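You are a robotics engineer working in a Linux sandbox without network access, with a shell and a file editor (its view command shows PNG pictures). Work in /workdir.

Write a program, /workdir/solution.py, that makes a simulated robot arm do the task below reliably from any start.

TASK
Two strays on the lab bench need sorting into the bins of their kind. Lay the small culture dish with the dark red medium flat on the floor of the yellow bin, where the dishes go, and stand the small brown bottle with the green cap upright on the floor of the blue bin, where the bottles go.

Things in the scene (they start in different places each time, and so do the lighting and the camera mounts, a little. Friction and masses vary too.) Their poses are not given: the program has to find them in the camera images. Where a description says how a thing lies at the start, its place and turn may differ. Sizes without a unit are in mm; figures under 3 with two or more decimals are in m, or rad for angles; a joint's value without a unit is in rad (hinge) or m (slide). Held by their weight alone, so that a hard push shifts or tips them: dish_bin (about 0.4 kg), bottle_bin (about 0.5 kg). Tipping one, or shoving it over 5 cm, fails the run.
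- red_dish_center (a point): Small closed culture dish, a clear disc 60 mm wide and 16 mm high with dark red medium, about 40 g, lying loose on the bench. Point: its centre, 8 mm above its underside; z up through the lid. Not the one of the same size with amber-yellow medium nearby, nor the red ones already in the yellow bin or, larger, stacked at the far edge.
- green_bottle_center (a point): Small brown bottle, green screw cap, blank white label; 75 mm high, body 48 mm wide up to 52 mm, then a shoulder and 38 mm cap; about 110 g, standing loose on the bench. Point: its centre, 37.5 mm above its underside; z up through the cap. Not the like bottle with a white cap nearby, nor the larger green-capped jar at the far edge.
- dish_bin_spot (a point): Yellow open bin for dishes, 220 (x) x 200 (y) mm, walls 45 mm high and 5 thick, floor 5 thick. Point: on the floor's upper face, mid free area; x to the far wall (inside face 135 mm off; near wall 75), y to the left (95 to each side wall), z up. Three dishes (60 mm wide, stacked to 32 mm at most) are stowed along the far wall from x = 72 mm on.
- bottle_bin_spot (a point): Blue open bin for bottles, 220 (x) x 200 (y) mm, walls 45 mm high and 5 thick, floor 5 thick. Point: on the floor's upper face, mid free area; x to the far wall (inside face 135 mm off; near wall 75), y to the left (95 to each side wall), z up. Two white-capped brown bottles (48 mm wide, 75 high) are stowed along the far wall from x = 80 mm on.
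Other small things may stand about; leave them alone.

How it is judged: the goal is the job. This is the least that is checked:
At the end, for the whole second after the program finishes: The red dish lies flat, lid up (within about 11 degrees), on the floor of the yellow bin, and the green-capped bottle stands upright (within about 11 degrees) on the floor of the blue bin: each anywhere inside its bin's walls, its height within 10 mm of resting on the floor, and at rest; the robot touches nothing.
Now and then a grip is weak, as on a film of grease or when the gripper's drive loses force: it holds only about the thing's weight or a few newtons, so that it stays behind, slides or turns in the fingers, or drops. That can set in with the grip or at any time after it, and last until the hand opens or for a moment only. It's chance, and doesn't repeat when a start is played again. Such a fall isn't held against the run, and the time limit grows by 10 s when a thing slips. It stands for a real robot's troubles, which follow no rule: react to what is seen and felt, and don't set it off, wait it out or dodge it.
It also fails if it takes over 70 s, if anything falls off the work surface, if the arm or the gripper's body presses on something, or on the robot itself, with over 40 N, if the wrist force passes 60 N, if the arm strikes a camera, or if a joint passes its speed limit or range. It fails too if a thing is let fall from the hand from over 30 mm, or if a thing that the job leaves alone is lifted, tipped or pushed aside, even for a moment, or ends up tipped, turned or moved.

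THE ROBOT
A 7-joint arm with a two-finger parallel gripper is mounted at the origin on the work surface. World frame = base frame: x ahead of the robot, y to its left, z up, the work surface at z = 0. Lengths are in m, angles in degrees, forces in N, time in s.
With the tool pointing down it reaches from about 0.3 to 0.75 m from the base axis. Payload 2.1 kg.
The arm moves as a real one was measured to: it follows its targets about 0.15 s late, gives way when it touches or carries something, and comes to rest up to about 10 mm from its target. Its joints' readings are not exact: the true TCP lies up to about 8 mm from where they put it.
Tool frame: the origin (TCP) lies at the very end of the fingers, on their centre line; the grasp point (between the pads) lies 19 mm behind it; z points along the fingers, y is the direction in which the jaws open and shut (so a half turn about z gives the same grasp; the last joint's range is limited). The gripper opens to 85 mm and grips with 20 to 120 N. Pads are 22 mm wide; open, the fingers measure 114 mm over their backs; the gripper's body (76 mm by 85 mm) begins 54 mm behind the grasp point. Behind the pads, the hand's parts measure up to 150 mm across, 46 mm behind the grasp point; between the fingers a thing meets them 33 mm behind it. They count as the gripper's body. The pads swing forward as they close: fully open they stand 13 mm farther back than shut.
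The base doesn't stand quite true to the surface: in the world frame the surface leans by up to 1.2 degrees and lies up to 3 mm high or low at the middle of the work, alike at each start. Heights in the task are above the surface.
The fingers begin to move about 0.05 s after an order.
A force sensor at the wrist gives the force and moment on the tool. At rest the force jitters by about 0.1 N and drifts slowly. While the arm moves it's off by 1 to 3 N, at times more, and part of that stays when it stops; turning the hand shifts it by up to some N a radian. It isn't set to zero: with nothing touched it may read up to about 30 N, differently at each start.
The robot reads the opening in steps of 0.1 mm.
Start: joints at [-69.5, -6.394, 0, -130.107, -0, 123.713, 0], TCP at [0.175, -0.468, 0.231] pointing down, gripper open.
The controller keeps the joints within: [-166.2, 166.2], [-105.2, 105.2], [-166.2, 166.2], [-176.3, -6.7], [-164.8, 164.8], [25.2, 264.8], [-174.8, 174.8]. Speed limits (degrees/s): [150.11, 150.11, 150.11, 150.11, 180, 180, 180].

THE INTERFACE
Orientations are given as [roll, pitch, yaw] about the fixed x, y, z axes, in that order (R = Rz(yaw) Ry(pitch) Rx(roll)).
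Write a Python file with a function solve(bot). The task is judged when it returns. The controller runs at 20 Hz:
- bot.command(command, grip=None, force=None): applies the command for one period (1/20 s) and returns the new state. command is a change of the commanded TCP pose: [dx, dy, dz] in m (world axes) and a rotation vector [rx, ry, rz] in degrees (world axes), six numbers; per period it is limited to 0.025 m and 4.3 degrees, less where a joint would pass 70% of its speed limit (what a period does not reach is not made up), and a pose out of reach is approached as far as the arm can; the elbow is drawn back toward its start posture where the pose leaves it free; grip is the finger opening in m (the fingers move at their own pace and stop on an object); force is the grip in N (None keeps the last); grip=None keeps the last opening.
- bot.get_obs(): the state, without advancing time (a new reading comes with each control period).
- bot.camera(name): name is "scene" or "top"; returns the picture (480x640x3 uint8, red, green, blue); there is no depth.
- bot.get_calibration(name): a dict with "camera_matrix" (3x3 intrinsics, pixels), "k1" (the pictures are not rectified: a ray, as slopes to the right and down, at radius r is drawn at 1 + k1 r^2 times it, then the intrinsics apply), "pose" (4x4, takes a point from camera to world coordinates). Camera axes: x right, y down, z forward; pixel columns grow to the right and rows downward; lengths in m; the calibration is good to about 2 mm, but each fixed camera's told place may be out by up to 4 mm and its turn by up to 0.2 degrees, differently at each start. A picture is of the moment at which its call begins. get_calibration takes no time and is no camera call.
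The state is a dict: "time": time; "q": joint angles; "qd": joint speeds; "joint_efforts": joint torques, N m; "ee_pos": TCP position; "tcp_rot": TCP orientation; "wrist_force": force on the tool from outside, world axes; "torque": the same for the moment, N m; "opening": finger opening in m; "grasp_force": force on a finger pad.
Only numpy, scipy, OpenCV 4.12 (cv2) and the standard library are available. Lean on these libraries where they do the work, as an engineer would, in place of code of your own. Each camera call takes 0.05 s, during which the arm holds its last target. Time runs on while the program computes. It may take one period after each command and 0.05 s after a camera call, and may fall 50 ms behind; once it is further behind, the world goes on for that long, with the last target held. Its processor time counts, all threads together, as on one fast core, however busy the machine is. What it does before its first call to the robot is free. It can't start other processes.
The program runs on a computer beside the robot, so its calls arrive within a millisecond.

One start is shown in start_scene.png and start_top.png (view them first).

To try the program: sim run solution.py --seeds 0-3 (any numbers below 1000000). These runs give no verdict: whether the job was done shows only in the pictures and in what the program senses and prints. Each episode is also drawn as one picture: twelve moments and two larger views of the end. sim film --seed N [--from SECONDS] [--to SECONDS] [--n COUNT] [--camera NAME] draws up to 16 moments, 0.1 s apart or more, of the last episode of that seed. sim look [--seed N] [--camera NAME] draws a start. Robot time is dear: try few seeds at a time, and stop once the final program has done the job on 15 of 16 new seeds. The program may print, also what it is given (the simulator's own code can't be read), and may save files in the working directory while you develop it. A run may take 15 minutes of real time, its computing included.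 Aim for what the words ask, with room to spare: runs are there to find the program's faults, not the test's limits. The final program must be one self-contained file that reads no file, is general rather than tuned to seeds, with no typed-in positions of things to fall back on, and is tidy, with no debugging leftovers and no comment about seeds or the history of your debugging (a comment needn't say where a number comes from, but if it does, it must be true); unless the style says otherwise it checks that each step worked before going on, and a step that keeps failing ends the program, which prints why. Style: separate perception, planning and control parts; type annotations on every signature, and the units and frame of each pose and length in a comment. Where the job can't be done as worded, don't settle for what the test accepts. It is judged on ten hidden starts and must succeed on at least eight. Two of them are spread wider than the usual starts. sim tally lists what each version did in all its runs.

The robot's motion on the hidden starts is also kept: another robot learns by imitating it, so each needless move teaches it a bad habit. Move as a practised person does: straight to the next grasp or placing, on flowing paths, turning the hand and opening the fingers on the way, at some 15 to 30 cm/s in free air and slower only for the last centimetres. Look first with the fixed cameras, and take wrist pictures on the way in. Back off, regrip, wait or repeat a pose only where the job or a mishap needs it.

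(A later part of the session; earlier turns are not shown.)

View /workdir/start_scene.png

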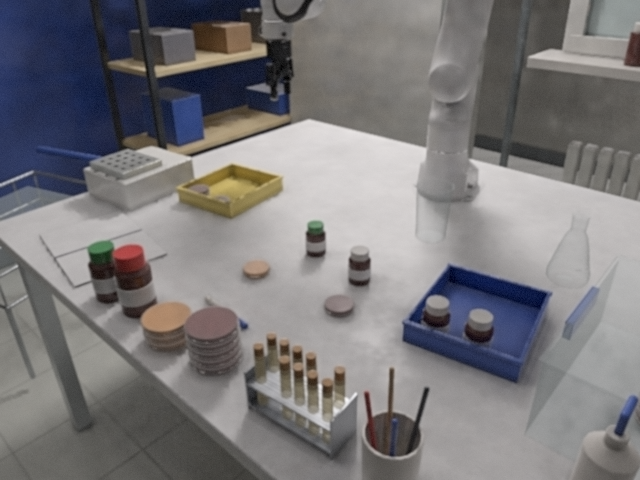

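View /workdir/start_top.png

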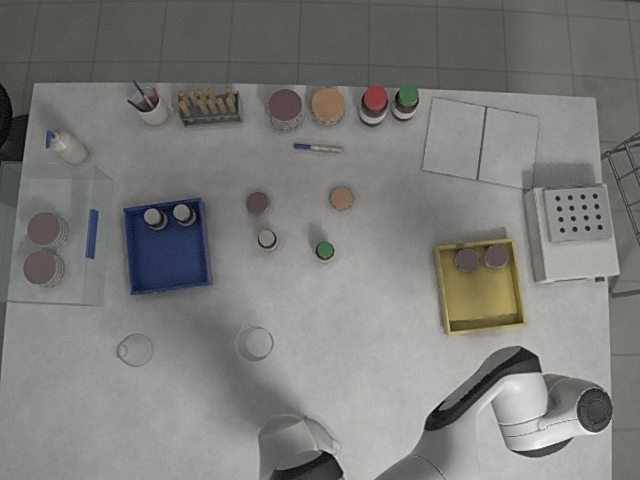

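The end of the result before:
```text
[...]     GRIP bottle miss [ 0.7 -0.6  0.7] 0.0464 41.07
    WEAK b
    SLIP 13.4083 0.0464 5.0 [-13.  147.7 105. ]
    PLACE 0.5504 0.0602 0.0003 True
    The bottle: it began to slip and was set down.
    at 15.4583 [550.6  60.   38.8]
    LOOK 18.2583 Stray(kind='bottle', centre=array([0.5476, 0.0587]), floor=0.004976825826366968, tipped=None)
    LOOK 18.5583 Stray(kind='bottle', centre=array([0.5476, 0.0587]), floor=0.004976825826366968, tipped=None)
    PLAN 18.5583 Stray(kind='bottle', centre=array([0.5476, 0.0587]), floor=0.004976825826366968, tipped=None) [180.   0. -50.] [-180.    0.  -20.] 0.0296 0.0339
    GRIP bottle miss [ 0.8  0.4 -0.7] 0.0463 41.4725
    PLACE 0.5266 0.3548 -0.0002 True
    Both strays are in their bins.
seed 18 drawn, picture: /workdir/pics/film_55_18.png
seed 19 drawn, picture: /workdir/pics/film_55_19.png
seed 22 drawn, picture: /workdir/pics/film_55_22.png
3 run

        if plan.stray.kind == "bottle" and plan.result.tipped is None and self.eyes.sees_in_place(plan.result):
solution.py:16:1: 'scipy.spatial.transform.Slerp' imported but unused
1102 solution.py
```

```bash
cd /workdir; sed -n 1,420p solution.py
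```

```bash
cd /workdir; sed -n '735,$p' solution.py
```

```text
"""Sort two strays: the red culture dish into the yellow bin, the green-capped bottle into the blue.

Unless a comment says otherwise, lengths are in m, angles in rad, forces in N and times in s, and
points are in the world frame (x ahead of the robot, y to its left, z up from the bench).
"""
from __future__ import annotations

from collections import deque
from dataclasses import dataclass
from typing import Any, Callable, Iterator, Sequence

import cv2
import numpy as np
from scipy import ndimage
from scipy.optimize import least_squares
from scipy.spatial.transform import Rotation, Slerp

Array = np.ndarray
UP = np.array([0.0, 0.0, 1.0])  # world frame, unit vector

# The things' sizes, m.
DISH_RADIUS, DISH_HEIGHT = 0.030, 0.016
BOTTLE_RADIUS, BOTTLE_HEIGHT, SHOULDER_HEIGHT = 0.024, 0.075, 0.052
CAP_RADIUS, CAP_MIDDLE = 0.019, 0.068  # the cap's middle is measured from the bottle's underside
BIN_HALF = np.array([0.110, 0.100])  # half the outside length and width, bin frame
BIN_HEIGHT, BIN_FLOOR = 0.045, 0.005
BIN_SPOT = np.array([-0.030, 0.0])  # middle of the free floor, from the bin's centre, bin frame
BIN_STOWED_FROM = 0.042  # where the stowed things begin, along x from the bin's centre


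class StepFailed(Exception):
    """A step of the job can't be done; the message says why."""


class Mishap(Exception):
    """An attempt went wrong in a way that another one may mend; the message says how."""


@dataclass
class Pose:
    """A pose of the tool in the world frame."""

    position: Array  # of the TCP, m
    rotation: Rotation  # tool to world


def bench_height(xy: Array) -> float:
    """World height (m) of the bench at world `xy` (m): the base doesn't stand quite true to it."""
    return float(0.0045 + np.dot([-0.003, 0.008], xy[:2] - np.array([0.55, 0.0])))


def unit(angle: float | Array) -> Array:
    """Unit vector(s) in the xy plane at `angle` (rad) from the x axis."""
    return np.stack([np.cos(angle), np.sin(angle)], axis=-1)


def at_height(xy: Array, z: float) -> Array:
    """World points (m) with the x and y of `xy` and the height `z`."""
    xy = np.asarray(xy, float)[..., :2]
    return np.concatenate([xy, np.full(xy.shape[:-1] + (1,), z)], axis=-1)


# ---------------------------------------------------------------------------------------------
# Perception
# ---------------------------------------------------------------------------------------------

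SEARCH_LOW, SEARCH_HIGH = np.array([0.20, -0.62]), np.array([0.90, 0.62])  # world xy, m
REACH = 0.83  # m from the base axis, beyond which nothing is taken for a stray
MEDIUM_HEIGHT, CAP_HEIGHT = 0.014, 0.072  # world heights (m) at which a dish and a cap are seen
MEDIUM_RADIUS = 0.0265  # m
WRIST_COVER = np.array([0.0, 0.0, -0.351])  # centre of the wrist's dark cover, tool frame, m
WRIST_COVER_RADIUS = 0.032  # m
MAP_CELL = 0.002  # m per cell of a plan view
CIRCLE = unit(np.linspace(0.0, 2.0 * np.pi, 24, endpoint=False))


class Camera:
    """A fixed camera's geometry: world points (m) to pixels and back."""

    def __init__(self, calibration: dict[str, Any]) -> None:
        self.matrix = np.asarray(calibration["camera_matrix"], float)
        self.k1 = float(calibration["k1"])
        pose = np.asarray(calibration["pose"], float)  # camera to world, m
        self.rotation, self.origin = pose[:3, :3], pose[:3, 3]

    def project(self, points: Array) -> Array:
        """Pixels (column, row) of world points (m)."""
        local = (points - self.origin) @ self.rotation
        slopes = local[..., :2] / local[..., 2:]
        slopes = slopes * (1.0 + self.k1 * np.sum(slopes**2, axis=-1, keepdims=True))
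        return slopes * np.diag(self.matrix)[:2] + self.matrix[:2, 2]

    def to_plane(self, pixels: Array, z: float) -> Array:
        """World xy (m) where the rays through `pixels` meet the level plane at height `z` (m)."""
        slopes = cv2.undistortPoints(np.asarray(pixels, float).reshape(-1, 1, 2), self.matrix,
                                     np.array([self.k1, 0.0, 0.0, 0.0]))[:, 0]
        rays = at_height(slopes, 1.0) @ self.rotation.T
        return self.origin[:2] + rays[:, :2] * (z - self.origin[2]) / rays[:, 2:]


class View:
    """A picture as log colour ratios, balanced so that the bench is neutral under any light."""

    def __init__(self, camera: Camera, picture: Array) -> None:
        self.camera = camera
        rgb = cv2.GaussianBlur(picture.astype(np.float32), (0, 0), 0.7)
        bench = np.mgrid[0.25:0.70:0.02, -0.35:0.35:0.02].reshape(2, -1).T  # world xy, m
        pixels = camera.project(at_height(bench, 0.0)).astype(np.float32)[None]
        white = np.median(cv2.remap(rgb, pixels, None, cv2.INTER_NEAREST)[0], axis=0)
        red, green, blue = cv2.split(cv2.log(rgb / white + np.float32(0.03)))
        self.brightness = (red + green + blue) / 3.0
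        warm, yellow = red - green, green - blue
        self.colour = {
            "red": warm - np.maximum(yellow, 0.0),
            "amber": np.minimum(warm, yellow) - np.maximum(yellow - 1.5 * warm, 0.0),
            "green": np.minimum(-warm, (yellow - warm) / 2.0),
            "yellow": yellow - np.abs(warm - 0.2 * yellow),
            "blue": -yellow,
        }

    def patches(self, colour: str, least: float) -> Iterator[Array]:
        """Pixels (column, row) of each patch of `colour`, cut at half its own strength."""
        strength = self.colour[colour]
        mask = cv2.morphologyEx((strength > least).astype(np.uint8), cv2.MORPH_OPEN, np.ones((3, 3)))
        count, labels, stats, _ = cv2.connectedComponentsWithStats(mask)
        for label in range(1, count):
            left, top, width, height, area = stats[label]
            if area < 30:
                continue
            left, top = max(left - 2, 0), max(top - 2, 0)
            box = np.s_[top:top + height + 4, left:left + width + 4]
            own = labels[box] == label
            half = 0.5 * np.percentile(strength[box][own], 75)
            pieces, _ = ndimage.label(ndimage.binary_dilation(own, iterations=2) & (strength[box] > half))
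            rows, columns = np.nonzero(pieces == np.bincount(pieces[pieces > 0]).argmax())
            yield np.column_stack([columns + left, rows + top])

    def plan_view(self, z: float) -> tuple[Array, Array]:
        """Brightness drawn onto the level plane at height `z` (m), and each cell's world xy (m)."""
        cells = np.dstack(np.meshgrid(*map(np.arange, SEARCH_LOW, SEARCH_HIGH, [MAP_CELL] * 2),
                                      indexing="ij"))
        return self.sample(self.brightness, at_height(cells, z)), cells

    def sample(self, channel: Array, points: Array) -> Array:
        """The values of one of the picture's channels at a 2-D array of world `points` (m)."""
        return cv2.remap(channel, self.camera.project(points).astype(np.float32), None, cv2.INTER_LINEAR)


@dataclass
class Bin:
    """An open bin. Its frame: origin mid bin, x to the far wall, y to the left."""

    centre: Array  # world xy, m
    yaw: float  # of its x axis in the world, rad

    def axes(self) -> Array:
        """Rows: the bin's x and y axes as world xy unit vectors."""
        return unit(np.array([self.yaw, self.yaw + np.pi / 2]))

    def to_world(self, local: Array) -> Array:
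        """World xy (m) of points given in the bin frame (m)."""
        return self.centre + local @ self.axes()

    def to_local(self, xy: Array) -> Array:
        """Bin frame xy (m) of world points (m)."""
        return (xy[..., :2] - self.centre) @ self.axes().T

    def covers(self, xy: Array, margin: float = 0.0) -> Array:
        """Whether world points (m) lie over the bin's outline grown by `margin` (m)."""
        return np.all(np.abs(self.to_local(xy)) < BIN_HALF + margin, axis=-1)

    def stows(self, xy: Array) -> bool:
        """Whether a world point (m) lies in the part of the bin where things are stowed."""
        return bool(self.covers(xy) and self.to_local(xy)[0] > BIN_STOWED_FROM)

    def corners(self) -> Array:
        """World xy (m) of the outside corners, in order around the bin."""
        return self.to_world(BIN_HALF * np.array([[1, 1], [-1, 1], [-1, -1], [1, -1]]))


def find_bin(view: View, colour: str) -> Bin | None:
    """Fit the outline of a box of the bins' size to the largest patch of `colour` that takes it."""
    camera = view.camera
    for patch in sorted(view.patches(colour, 0.12), key=len, reverse=True):
        hull = cv2.convexHull(patch.astype(np.float32))[:, 0]
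        centre, sides, degrees = cv2.minAreaRect(camera.to_plane(hull, BIN_HEIGHT).astype(np.float32))
        if not (0.17 < min(sides) and max(sides) < 0.28 and np.hypot(*centre) < 0.95):
            continue
        guess = Bin(np.array(centre), np.radians((degrees + 45.0) % 90.0 - 45.0))
        rim = camera.project(at_height(guess.corners(), BIN_HEIGHT))
        edges = np.roll(rim, -1, axis=0) - rim
        normals = unit(np.arctan2(edges[:, 1], edges[:, 0]) + np.pi / 2)

        def misfit(xy: Array) -> Array:
            """Pixels by which each side of a bin centred on world `xy` (m) misses the patch's."""
            corners = Bin(xy, guess.yaw).corners()
            box = camera.project(np.vstack([at_height(corners, 0.0), at_height(corners, BIN_HEIGHT)]))
            return (box @ normals.T).max(axis=0) - (hull @ normals.T).max(axis=0)

        return Bin(least_squares(misfit, guess.centre).x, guess.yaw)
    return None


@dataclass
class Spot:
    """A patch of colour, laid onto a level plane."""

    centre: Array  # world xy, m
    minor: float  # half axes, m
    major: float
    heading: float  # of the major axis in the world, rad
    strength: float  # median log colour ratio


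def find_spots(view: View, colour: str, z: float) -> list[Spot]:
    """The small patches of `colour` within reach, taken at height `z` (m), strongest first."""
    spots = []
    for patch in view.patches(colour, 0.055):
        xy = view.camera.to_plane(patch, z)
        spread, axes = np.linalg.eigh(np.cov(xy.T, bias=True))
        minor, major = 2.0 * np.sqrt(np.abs(spread))
        centre = xy.mean(axis=0)
        if np.all(centre > SEARCH_LOW) and np.all(centre < SEARCH_HIGH) and np.hypot(*centre) < REACH:
            strength = float(np.median(view.colour[colour][patch[:, 1], patch[:, 0]]))
            spots.append(Spot(centre, minor, major, np.arctan2(axes[1, 1], axes[0, 1]), strength))
    return sorted(spots, key=lambda spot: -spot.strength)


def find_white_caps(plan: Array, cells: Array) -> Array:
    """World xy (m) of white caps in a plan view: bright discs ringed by a dark shoulder."""
    offsets = np.dstack(np.mgrid[-14:15, -14:15]) * MAP_CELL
    radius = np.linalg.norm(offsets, axis=-1)

    def mean_over(region: Array) -> Array:
        return cv2.filter2D(plan, -1, (region / region.sum()).astype(np.float32))

    ring = (radius > CAP_RADIUS) & (radius < BOTTLE_RADIUS + MAP_CELL)
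    arcs = [mean_over(ring & (offsets @ side > 0.7 * radius)) for side in CIRCLE[::6]]
    shoulder = np.sort(arcs, axis=0)[2]  # the cap may hide one of the four arcs
    score = mean_over(radius < CAP_RADIUS - MAP_CELL) - shoulder
    return cells[(score > 0.2) & (shoulder < 0.1) & (score == cv2.dilate(score, np.ones((21, 21))))]


def find_clutter(plan: Array, cells: Array, explained: Array) -> Array:
    """Columns (world x, y, top; m) for the fine detail of a plan view outside the `explained` cells.

    Shadows have no fine detail, but even clear glass has. Heights can't be seen from above: a long
    narrow opaque thing is taken to lie flat, and anything else to be as tall as a beaker.
    """
    kernel = cv2.getStructuringElement(cv2.MORPH_ELLIPSE, (9, 9))
    contrast = cv2.morphologyEx(plan, cv2.MORPH_BLACKHAT, kernel)
    detail = (contrast > 0.04) & ~explained
    labels, _ = ndimage.label(cv2.dilate(detail.astype(np.uint8), kernel))
    columns = [np.empty((0, 3))]
    for label, box in enumerate(ndimage.find_objects(labels), start=1):
        own = detail[box] & (labels[box] == label)
        xy = cells[box][own]
        if len(xy) >= 40:
            width, length = sorted(cv2.minAreaRect(xy.astype(np.float32))[1])
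            flat = width < min(0.05, length / 2.0) and contrast[box][own].max() > 0.2
            xy = np.unique(np.round(xy / 0.008), axis=0) * 0.008
            columns.append(at_height(xy, 0.018 if flat else 0.15))
    return np.vstack(columns)


@dataclass
class Stray:
    """One of the two things to be sorted."""

    kind: str  # "dish" or "bottle"
    centre: Array  # world xy, m
    floor: float  # world height of what it rests on, m
    # None if it rests as it should. Otherwise the world heading (rad) toward which it is tipped:
    # for a bottle on its side, from its base to its cap.
    tipped: float | None = None

    def columns(self) -> Array:
        """Its outline as columns (world x, y, top; m)."""
        if self.kind == "dish":
            return at_height(self.centre + DISH_RADIUS * CIRCLE, self.floor + DISH_HEIGHT)
        if self.tipped is None:
            return at_height(self.centre + BOTTLE_RADIUS * CIRCLE, self.floor + BOTTLE_HEIGHT)
        return at_height(self.centre + BOTTLE_HEIGHT / 2 * CIRCLE, self.floor + 2 * BOTTLE_RADIUS)


class Perception:
    """Finds the bins, the strays, the things to keep clear of, and the arm's own wrist."""

    def __init__(self, bot: Any) -> None:
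        self.bot = bot
        self.cameras = {name: Camera(bot.get_calibration(name)) for name in ("top", "scene")}
        self.look()
        self.dish_tones: list[float] = []  # how deep the dish's red was at each sighting from above
        self.bins: dict[str, Bin] = {}  # by the kind of thing that goes into each
        for kind, colour in (("dish", "yellow"), ("bottle", "blue")):
            found = find_bin(self.top, colour)
            if found is None:
                raise StepFailed(f"the {colour} bin is not to be seen")
            self.bins[kind] = found

    def look(self) -> None:
        """Take a new picture with each camera."""
        self.top = View(self.cameras["top"], self.bot.camera("top"))
        self.side = View(self.cameras["scene"], self.bot.camera("scene"))

    def floor_at(self, xy: Array) -> float:
        """World height (m) of the bench, or of a bin's floor, at world `xy` (m)."""
        return bench_height(xy) + BIN_FLOOR * any(bin_.covers(xy) for bin_ in self.bins.values())

    def find(self, kind: str) -> Stray | None:
        """The stray of this kind in the latest pictures."""
        return self._find_dish() if kind == "dish" else self._find_bottle()

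    def sees_in_place(self, stray: Stray) -> bool:
        """Whether the latest side picture, which sees under the arm, shows `stray` as given."""
        if stray.kind == "bottle":
            caps = find_spots(self.side, "green", stray.floor + CAP_MIDDLE)
            return any(np.hypot(*(cap.centre - stray.centre)) < 0.035 and 0.012 < cap.minor < 0.028
                       and cap.strength > 0.09 for cap in caps)
        # The dish shows as a hole in the bin's yellow, even under glare.
        radii = np.array([0.008, 0.016, 0.024, 0.060])[:, None, None]  # the last is out on the floor, m
        rings = at_height(stray.centre + radii * CIRCLE, stray.floor + DISH_HEIGHT)
        yellow = self.side.sample(self.side.colour["yellow"], rings)
        return bool(np.percentile(yellow[:-1], 20) < 0.3 * np.median(yellow[-1]) - 0.04)

    def dish_has_turned_over(self) -> bool:
        """Whether the dish last looked much deeper red than it did at first through its lid."""
        return self.dish_tones[-1] > 1.35 * self.dish_tones[0]

    def find_unmoved(self, stray: Stray, earlier: View) -> Stray | None:
        """`stray`, if the latest side picture shows it about where the `earlier` one did."""
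        colour, z = ("red", MEDIUM_HEIGHT) if stray.kind == "dish" else ("green", CAP_HEIGHT)
        then, now = ([spot for spot in find_spots(view, colour, z)
                      if np.hypot(*(spot.centre - stray.centre)) < 0.03] for view in (earlier, self.side))
        if not (then and now) or stray.tipped is not None:
            return None
        shift = now[0].centre - then[0].centre
        return Stray(stray.kind, stray.centre + shift, stray.floor) if np.hypot(*shift) < 0.008 else None

    def _amber_dishes(self) -> list[Spot]:
        """The loose dishes with amber medium."""
        return [spot for spot in find_spots(self.top, "amber", MEDIUM_HEIGHT)
                if spot.minor > 0.018 and not self.bins["dish"].covers(spot.centre)]

    def _find_dish(self) -> Stray | None:
        """The red spot most like a small dish, leaving out those stowed in the bin."""
        amber, home = self._amber_dishes(), self.bins["dish"]
        spots = [spot for spot in find_spots(self.top, "red", MEDIUM_HEIGHT)
                 if spot.minor > 0.013 and 0.020 < spot.major < 0.034
                 and all(np.hypot(*(spot.centre - other.centre)) > 0.02 for other in amber)
                 and not home.stows(spot.centre)]
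        if not spots:
            return None
        spot = min(spots, key=lambda spot: abs(spot.minor - MEDIUM_RADIUS) - 0.05 * spot.strength)
        middle = at_height(spot.centre + 0.01 * CIRCLE[None], MEDIUM_HEIGHT)
        tone = self.top.sample(self.top.colour["red"] - 0.4 * self.top.brightness, middle)
        self.dish_tones.append(float(np.median(tone)))
        tipped = spot.heading + np.pi / 2 if spot.minor < 0.85 * spot.major else None
        return Stray("dish", spot.centre, self.floor_at(spot.centre), tipped)

    def _find_bottle(self) -> Stray | None:
        """The bottle with the small green cap, standing or on its side."""
        caps = [spot for spot in find_spots(self.top, "green", CAP_HEIGHT) if 0.014 < spot.major < 0.026]
        if not caps:
            return None
        cap, camera = caps[0], self.top.camera
        floor = self.floor_at(cap.centre)
        standing = Stray("bottle", cap.centre, floor)
        if cap.minor > 0.76 * cap.major or self.sees_in_place(standing):
            return standing
        # On its side the body shows as dark glass, light label and dark glass in a row from the cap.
        axis_z = floor + BOTTLE_RADIUS
        cap_xy = camera.to_plane(camera.project(at_height(cap.centre, CAP_HEIGHT)), axis_z)[0]
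        headings = np.radians(np.arange(0.0, 360.0, 2.0))
        across = unit(headings + np.pi / 2)[:, None] * np.linspace(-0.022, 0.022, 9)[:, None]

        def band(from_base: float) -> Array:
            """For each heading, the brightness across the body `from_base` (m) along the bottle."""
            xy = cap_xy + unit(headings)[:, None] * (from_base - CAP_MIDDLE) + across
            return self.top.sample(self.top.brightness, at_height(xy, axis_z + 0.015)).mean(axis=1)

        heading = headings[np.argmax(band(0.025) - band(0.006) - band(0.046))]
        centre = cap_xy + unit(heading) * (BOTTLE_HEIGHT / 2 - CAP_MIDDLE)
        return Stray("bottle", centre, self.floor_at(centre), heading)

    def obstacles(self, strays: Sequence[Stray]) -> tuple[Array, Array]:
        """Columns (world x, y, top; m) of all but the strays: known things, and unknown clutter."""
        caps = [xy for xy in find_white_caps(*self.top.plan_view(CAP_HEIGHT)) if np.hypot(*xy) < REACH
                and all(np.hypot(*(xy - stray.centre)) > 2 * BOTTLE_RADIUS for stray in strays)
                and not any(bin_.covers(xy) and not bin_.stows(xy) for bin_ in self.bins.values())]
        things = [Stray("bottle", xy, self.floor_at(xy)) for xy in caps]
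        things += [Stray("dish", spot.centre, self.floor_at(spot.centre))
                   for spot in self._amber_dishes()]
        known = [thing.columns() for thing in things]
        plan, cells = self.top.plan_view(MEDIUM_HEIGHT)
        explained = np.zeros(plan.shape, np.uint8)
        outlines = known + [stray.columns() for stray in strays]
        for bin_ in self.bins.values():
            corners, base = bin_.corners(), bench_height(bin_.centre)
            walls = np.linspace(corners, np.roll(corners, 1, axis=0), 28).reshape(-1, 2)
            stowed = bin_.to_world(np.linspace([BIN_STOWED_FROM, -0.09], [BIN_STOWED_FROM, 0.09], 20))
            outlines.append(at_height(walls, base + BIN_HEIGHT))
            known += [outlines[-1], at_height(stowed, base + BIN_FLOOR + 2 * DISH_HEIGHT)]
        for outline in outlines:
            pixels = self.top.camera.project(np.vstack([outline, at_height(outline, 0.0)]))
            drawn = (self.top.camera.to_plane(pixels, MEDIUM_HEIGHT) - SEARCH_LOW) / MAP_CELL
            cv2.fillConvexPoly(explained, cv2.convexHull(drawn[:, ::-1].round().astype(np.int32)), 1)
        explained = cv2.dilate(explained, cv2.getStructuringElement(cv2.MORPH_ELLIPSE, (17, 17)))
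        return np.vstack(known), find_clutter(plan, cells, explained > 0)

    def wrist_error(self, tcp: Pose) -> Array:
        """World vector (m) from where the joints put the hand to where the top camera sees it.

        It is read off the dark round cover on top of the wrist, and is zero if that isn't clear.
        """
        camera = self.cameras["top"]
        grey = cv2.cvtColor(self.bot.camera("top"), cv2.COLOR_RGB2GRAY).astype(np.float32)
        told = tcp.position + tcp.rotation.apply(WRIST_COVER)
        radii = np.arange(0.018, 0.046, 0.0005)
        rays = camera.project(at_height(told[:2] + CIRCLE[:, None] * radii[:, None], told[2]))
```

```text
def plan_aside(start: Pose, joints: Array, bearing: float) -> list[Pose]:
    """A motion from `start` at `joints` (rad) above everything to the world `bearing` (rad)."""
    end = Pose(at_height(0.45 * unit(bearing), 0.20), pointing_down(bearing - np.clip(joints[6], -1.0, 1.0)))
    height = max(start.position[2], end.position[2])
    return plan_motion(start, end, (height, height), False)


# ---------------------------------------------------------------------------------------------
# Control
# ---------------------------------------------------------------------------------------------

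GRIP_FORCE = 40.0  # N
EMPTY = 0.030  # opening below which the fingers hold nothing, m
TOUCH_FORCE = 2.5  # N
JOINT_PLAY = np.radians([0.13, 0.55, 0.13, 0.15, 0.7, 1.5, 0.7])  # lead against each joint's friction
FOLLOW_RATE = 0.42  # share of the way to its target that the arm covers in a period
ERROR_GAIN, TRIM_GAIN = 0.5, 0.03  # on the tracking error, and on its sum over the periods
INERTIA_GAIN = 2.2  # on the change of the step from one period to the next
CORRECTION_LIMIT = np.array([0.012] * 3 + [0.05] * 3)  # m and rad


class Arm:
    """Makes the arm follow world poses closely, and works the gripper."""

    def __init__(self, bot: Any) -> None:
        self.bot = bot
        self.state = bot.get_obs()
        self.goal = self.pose  # the pose last asked for
        self.sent = self.pose  # the controller's target: the goal and its corrections
        self.expected = self.pose  # where an arm that only lagged would be
        self.stride = np.zeros(6)  # the goal's last change, world axes, m and rad
        self.trim = np.zeros(6)  # summed tracking error, world axes, m and rad
        self.play = np.zeros(7)  # present lead of each joint, rad
        self.forces = deque([np.array(self.state["wrist_force"])], maxlen=9)  # world axes, N

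    @property
    def pose(self) -> Pose:
        """Where the joints put the tool."""
        return Pose(np.array(self.state["ee_pos"]),
                    Rotation.from_euler("xyz", self.state["tcp_rot"], degrees=True))

    @property
    def joints(self) -> Array:
        """Joint angles, rad."""
        return np.radians(self.state["q"])

    @property
    def opening(self) -> float:
        """Finger opening, m."""
        return float(self.state["opening"])

    @property
    def grips_firmly(self) -> bool:
        """Whether the pads press with a good part of the force asked for."""
        return bool(self.state["grasp_force"] > GRIP_FORCE / 2)

    def step(self, goal: Pose, grip: float | None = None, free: bool = True) -> None:
        """Steer toward `goal` for a period, fingers toward `grip` (m). Not `free`: it touches something."""
        idle = (self.bot.get_obs()["time"] - self.state["time"]) / PERIOD  # spent looking or planning
        self.state = self.bot.get_obs()
        self._expect(idle)
        error = np.clip(twist(self.pose, self.expected), -CORRECTION_LIMIT, CORRECTION_LIMIT)
        if free:
            self.trim = np.clip(self.trim + TRIM_GAIN * error, -CORRECTION_LIMIT, CORRECTION_LIMIT)
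        stride, arm_map = twist(self.goal, goal), jacobian(self.joints)
        self.play = np.clip(self.play + 1.5 * np.linalg.pinv(arm_map) @ stride, -JOINT_PLAY, JOINT_PLAY)
        change = (twist(self.sent, goal) + arm_map @ self.play + INERTIA_GAIN * (stride - self.stride)
                  + ERROR_GAIN * error + self.trim)
        change /= max(1.0, np.linalg.norm(change[:3]) / 0.024, np.linalg.norm(change[3:]) / np.radians(4.2))
        self.state = self.bot.command([*change[:3], *np.degrees(change[3:])], grip, GRIP_FORCE)
        self.forces.append(np.array(self.state["wrist_force"]))
        self._expect(1.0)
        self.sent, self.goal, self.stride = moved(self.sent, change), goal, stride

    def _expect(self, periods: float) -> None:
        """Let the expected pose follow the goal for so many periods."""
        share = 1.0 - (1.0 - FOLLOW_RATE) ** periods
        self.expected = moved(self.expected, share * twist(self.expected, self.goal))

    def nudge(self, shift: Array, grip: float | None = None, free: bool = True) -> None:
        """A step whose goal is the last one moved by `shift` (m, world axes)."""
        self.step(Pose(self.goal.position + shift, self.goal.rotation), grip, free)

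    def follow(self, motion: Sequence[Pose], stop: Callable[[], bool] | None = None,
               grip: float | None = None) -> bool:
        """Run through `motion`, fingers toward `grip` (m); False if `stop` cut it short."""
        for goal in motion:
            self.step(goal, grip)
            if stop is not None and stop():
                return False
        return True

    def brake(self) -> None:
        """Come to rest from a motion that was cut short."""
        stride = self.stride
        for share in (0.6, 0.3, 0.1, 0.0):
            self.step(moved(self.goal, share * stride))

    def touches(self) -> bool:
        """Whether something has just come to bear on the hand or its load from below."""
        noise = 20.0 * np.linalg.norm(self.stride[:3]) / PERIOD  # N; the reading errs more at speed
        return bool(self.forces[-1][2] - np.median(self.forces, axis=0)[2] > TOUCH_FORCE + noise)

    def feel_down(self, lowest: float, narrowest: float | None = None) -> bool:
        """Creep down to a touch, the TCP no lower than world height `lowest` (m); False if none came.

        It gives up if the load is lost. On the way the fingers draw together to `narrowest` (m), if given.
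        """
        grip = None if narrowest is None else self.opening
        while not self.touches():
            if self.goal.position[2] < lowest or self.opening < EMPTY:
                return False
            closing = grip is not None and grip > narrowest
            if closing:  # the pads' own swing carries them down too
                grip -= 0.003
            self.nudge(-UP * PERIOD * CREEP * (0.4 if closing else 1.0), grip)
        return True

    def ease(self) -> None:
        """Stop pressing on what was touched: rest at the height reached."""
        self.goal = Pose(at_height(self.goal.position, self.pose.position[2] + 0.0015), self.goal.rotation)
        self.expected, self.stride = self.goal, np.zeros(6)

    def close(self, width: float, speed: float) -> None:
        """Close at `speed` (m/s) until the pads meet a thing of `width` (m), then grip it.

        The hand gives way upward if the pads swing into the surface.
        """
        unloaded = np.median(self.forces, axis=0)[2]
        for grip in np.arange(self.opening, width, -speed * PERIOD)[1:]:
            pressed = self.forces[-1][2] - unloaded > 2.0 * TOUCH_FORCE
            self.nudge(0.0008 * UP * pressed, grip, free=False)
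        for _ in range(8):
            before = self.opening
            self.step(self.goal, 0.0, free=False)
            if abs(self.opening - before) < 0.0005 and self.grips_firmly:
                return

    def still_holds(self) -> bool:
        """Whether the closing fingers come to rest on something."""
        while self.opening > EMPTY:
            before = self.opening
            self.step(self.goal)
            if self.opening > before - 0.001:
                return True
        return False

    def release(self) -> None:
        """Open the fingers until they are clear of what they held."""
        clear = min(self.opening + 0.016, OPEN - 0.002)
        for _ in range(20):
            self.step(self.goal, OPEN, free=False)
            if self.opening > clear:
                return
        raise StepFailed("the fingers don't open")


# ---------------------------------------------------------------------------------------------
# The job
# ---------------------------------------------------------------------------------------------

ATTEMPTS = 5  # per stray
FINAL_APPROACH = 0.05  # m above a grasp or a placing from which a touch is watched for
CLEAR_HEIGHT = 0.12  # world height of the TCP at which the hand is clear of the strays, m
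HEIGHT_DOUBT = 0.009  # m by which a placing may miss its height before it has to be looked at
MOST_SAG = 0.036  # m that a thing can slide down in the fingers and still be held
FINGERTIPS = np.array([[0.0, 0.045, -0.013], [0.0, -0.045, -0.013]])  # of the open hand, tool frame, m
PARKED_BEARING = np.radians(-70.0)  # world bearing from the base at which the arm hides nothing, rad


def split_off_landing(motion: list[Pose]) -> tuple[list[Pose], list[Pose]]:
    """A motion as its way over and its final approach."""
    gate = motion[-1].position[2] + FINAL_APPROACH
    last = max((index for index, pose in enumerate(motion) if pose.position[2] > gate), default=0)
    return motion[:last + 1], motion[last + 1:]


class Job:
    """Sorts both strays, checking each step and recovering from slips."""

    def __init__(self, bot: Any) -> None:
        self.eyes = Perception(bot)
        self.strays: dict[str, Stray] = {}  # each as last seen or set down
        for kind in self.eyes.bins:
            stray = self.eyes.find(kind)
            if stray is None:
                raise StepFailed(f"the stray {kind} is not to be seen")
            self.strays[kind] = stray
        self.fixed = Obstacles(*self.eyes.obstacles(list(self.strays.values())))
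        self.arm = Arm(bot)

    def run(self) -> None:
        """Do the whole job."""
        order = plan_order(list(self.strays.values()), self.eyes.bins, self.fixed,
                           self.arm.goal, self.arm.joints)
        for kind in order:
            self.sort(kind)
        self.rise_and_look()
        for kind in order:
            if not self.eyes.sees_in_place(self.strays[kind]) and not self.is_sorted(self.eyes.find(kind)):
                self.strays[kind] = self.look_for(kind)
                self.sort(kind)
                self.rise_and_look()
        if self.eyes.dish_has_turned_over():
            raise StepFailed("the dish is in its bin but seems to lie lid down, and it can't be turned over")
        print("Both strays are in their bins.")

    def obstacles(self, but: str | None = None) -> Obstacles:
        """All there is to keep clear of, leaving out the stray of kind `but`."""
        return self.fixed.including([stray for kind, stray in self.strays.items() if kind != but])

    def is_sorted(self, stray: Stray | None) -> bool:
        """Whether `stray` rests as it should inside its bin."""
        return (stray is not None and stray.tipped is None
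                and bool(self.eyes.bins[stray.kind].covers(stray.centre, -0.022)))

    def sort(self, kind: str) -> None:
        """Get one stray into its bin, unless it is there."""
        attempts = 0
        while not self.is_sorted(self.strays[kind]):
            attempts += 1
            if attempts > ATTEMPTS:
                raise StepFailed(f"the {kind} is not in its bin after {ATTEMPTS} attempts")
            plan = plan_transfer(self.strays[kind], self.eyes.bins[kind], self.obstacles(but=kind),
                                 self.arm.goal, self.arm.joints)
            try:
                self.reach(plan)
                self.grip(plan)
                self.carry(plan)
                self.strays[kind] = plan.result
            except Mishap as mishap:
                print(f"The {kind}: {mishap}.")
                self.strays[kind] = self.find_again(plan)

    def reach(self, plan: Transfer) -> None:
        """Bring the open fingers down around the stray."""
        arm, dish = self.arm, plan.stray.kind == "dish"
        over, landing = split_off_landing(plan_hop(arm.goal, plan.grasp, self.obstacles()))
        arm.follow(over, grip=OPEN)
        error = self.eyes.wrist_error(arm.pose)
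        shares = np.sin(np.minimum(np.arange(1, len(landing) + 1) / 6, 1.0) * np.pi / 2) ** 2
        landing = [Pose(pose.position - share * error, pose.rotation) for share, pose in zip(shares, landing)]
        if not arm.follow(landing, arm.touches):
            arm.ease()
            arm.follow([arm.goal] * 3)
            if arm.feel_down(plan.grasp.position[2]):
                arm.ease()
                if arm.pose.position[2] > plan.grasp.position[2] + (0.0 if dish else 0.009):
                    jaws = arm.pose.position + arm.pose.rotation.apply(FINGERTIPS)
                    self.fixed.clutter = np.vstack([self.fixed.clutter, jaws])
                    raise Mishap("a finger met something on the way down")
        if dish:  # it is so low that the fingertips have to find the surface
            arm.feel_down(plan.grasp.position[2] - 0.02, 2 * DISH_RADIUS + 0.004)
            arm.ease()

    def grip(self, plan: Transfer) -> None:
        """Close the fingers on the stray, once more if the grip comes out weak."""
        arm = self.arm
        width, speed = (2 * DISH_RADIUS, 0.05) if plan.stray.kind == "dish" else (2 * BOTTLE_RADIUS, 0.10)
        for _ in range(2):
            arm.close(width, speed)
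            square = abs(arm.opening - width) < 0.006
            if square and arm.grips_firmly:
                return
            arm.release()
            if not square:
                raise Mishap("the fingers did not close on it squarely")
        raise Mishap("the grip stays weak")

    def carry(self, plan: Transfer) -> None:
        """Take the gripped stray to its bin, set it down and let go."""
        arm, picked = self.arm, self.arm.goal
        if not self.bring(plan, 0.0):
            holds = arm.still_holds()
            rest = self.rest_below(plan, picked) if holds else None
            if rest is not None:
                arm.follow(plan_descent(arm.goal, rest + 0.01), lambda: arm.touches() or arm.opening < EMPTY)
                self.set_down(rest)
                raise Mishap("it began to slip and was set down")
            if not (holds and self.bring(plan, MOST_SAG)):
                arm.release()
                raise Mishap("it slipped out of the fingers")
        if not self.set_down(plan.place.position[2]):
            raise Mishap("it did not meet the bin's floor at the height expected")
        if plan.result.tipped is not None:
            raise Mishap("it still lies on its side")

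    def rest_below(self, plan: Transfer, picked: Pose) -> float | None:
        """The world TCP height (m) at which the load would rest right below the hand, if there is room."""
        hand = self.arm.goal
        if plan.stray.tipped is not None:
            return None
        if np.hypot(*(hand.position - picked.position)[:2]) < 0.01:
            return float(picked.position[2])
        z = self.eyes.floor_at(hand.position) + plan.hang
        rest = Pose(at_height(hand.position, z), hand.rotation)
        return z if self.obstacles(but=plan.stray.kind).leave_room(rest) else None

    def bring(self, plan: Transfer, sag: float) -> bool:
        """Carry the stray, hanging up to `sag` (m) low, to just over its place; False if the grip gives."""
        arm, held = self.arm, self.arm.opening
        place = Pose(plan.place.position + sag * UP, plan.place.rotation)
        way = twist(arm.goal, place)
        if sag and np.hypot(*way[:2]) < 0.02 and way[2] > -0.03 and np.linalg.norm(way[3:]) < 0.1:
            return True  # it is there already

        def gives() -> bool:
            return arm.opening < EMPTY if sag else arm.opening < held - 0.004 or not arm.grips_firmly

        over, landing = split_off_landing(
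            plan_hop(arm.goal, place, self.obstacles(but=plan.stray.kind), plan.hang + sag))
        if arm.follow(over, gives) and not arm.follow(landing, lambda: gives() or arm.touches()):
            if not gives() and arm.pose.position[2] > plan.place.position[2] + HEIGHT_DOUBT:
                arm.ease()  # so early a touch has to be felt again before the fingers open
                arm.follow([arm.goal] * 3)
        if gives():
            arm.brake()
            return False
        return True

    def set_down(self, z: float) -> bool:
        """Lower the load to a touch and let go; True if that came near the world TCP height `z` (m)."""
        arm = self.arm
        touched = arm.feel_down(z - 0.015)
        as_expected = touched and abs(arm.pose.position[2] - z) < HEIGHT_DOUBT
        arm.ease()
        arm.release()
        return as_expected

    def rise_and_look(self) -> None:
        """Lift the hand clear of the things and take new pictures."""
        if self.arm.goal.position[2] < CLEAR_HEIGHT - 0.01:
            self.arm.follow(plan_rise(self.arm.goal, CLEAR_HEIGHT), grip=OPEN)
        self.eyes.look()

    def find_again(self, plan: Transfer) -> Stray:
        """Find a stray after a mishap: from the side where that leaves no doubt, else from above."""
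        earlier = self.eyes.side
        self.rise_and_look()
        if plan.stray.kind == "bottle" and plan.result.tipped is None and self.eyes.sees_in_place(plan.result):
            return plan.result
        return self.eyes.find_unmoved(plan.stray, earlier) or self.look_for(plan.stray.kind)

    def look_for(self, kind: str) -> Stray:
        """Move the arm out of the top camera's way and find a stray, once it is at rest."""
        arm = self.arm
        beside = np.arctan2(arm.goal.position[1], arm.goal.position[0]) - np.radians(45.0)
        for bearing in (beside, PARKED_BEARING) if beside > PARKED_BEARING + 0.2 else (PARKED_BEARING,):
            arm.follow(plan_aside(arm.goal, arm.joints, bearing), grip=OPEN)
            before = None
            for _ in range(15):
                self.eyes.look()
                stray = self.eyes.find(kind)
                if stray is None:
                    break
                if before is not None and np.hypot(*(stray.centre - before.centre)) < 0.001:
                    return stray
                before = stray
                arm.follow([arm.goal] * 4)
        raise StepFailed(f"the {kind} is not to be seen at rest within reach")


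def solve(bot: Any) -> None:
    """Sort the red dish and the green-capped bottle into their bins."""
    try:
        Job(bot).run()
    except StepFailed as failure:
        print(f"Stopped: {failure}.")
```

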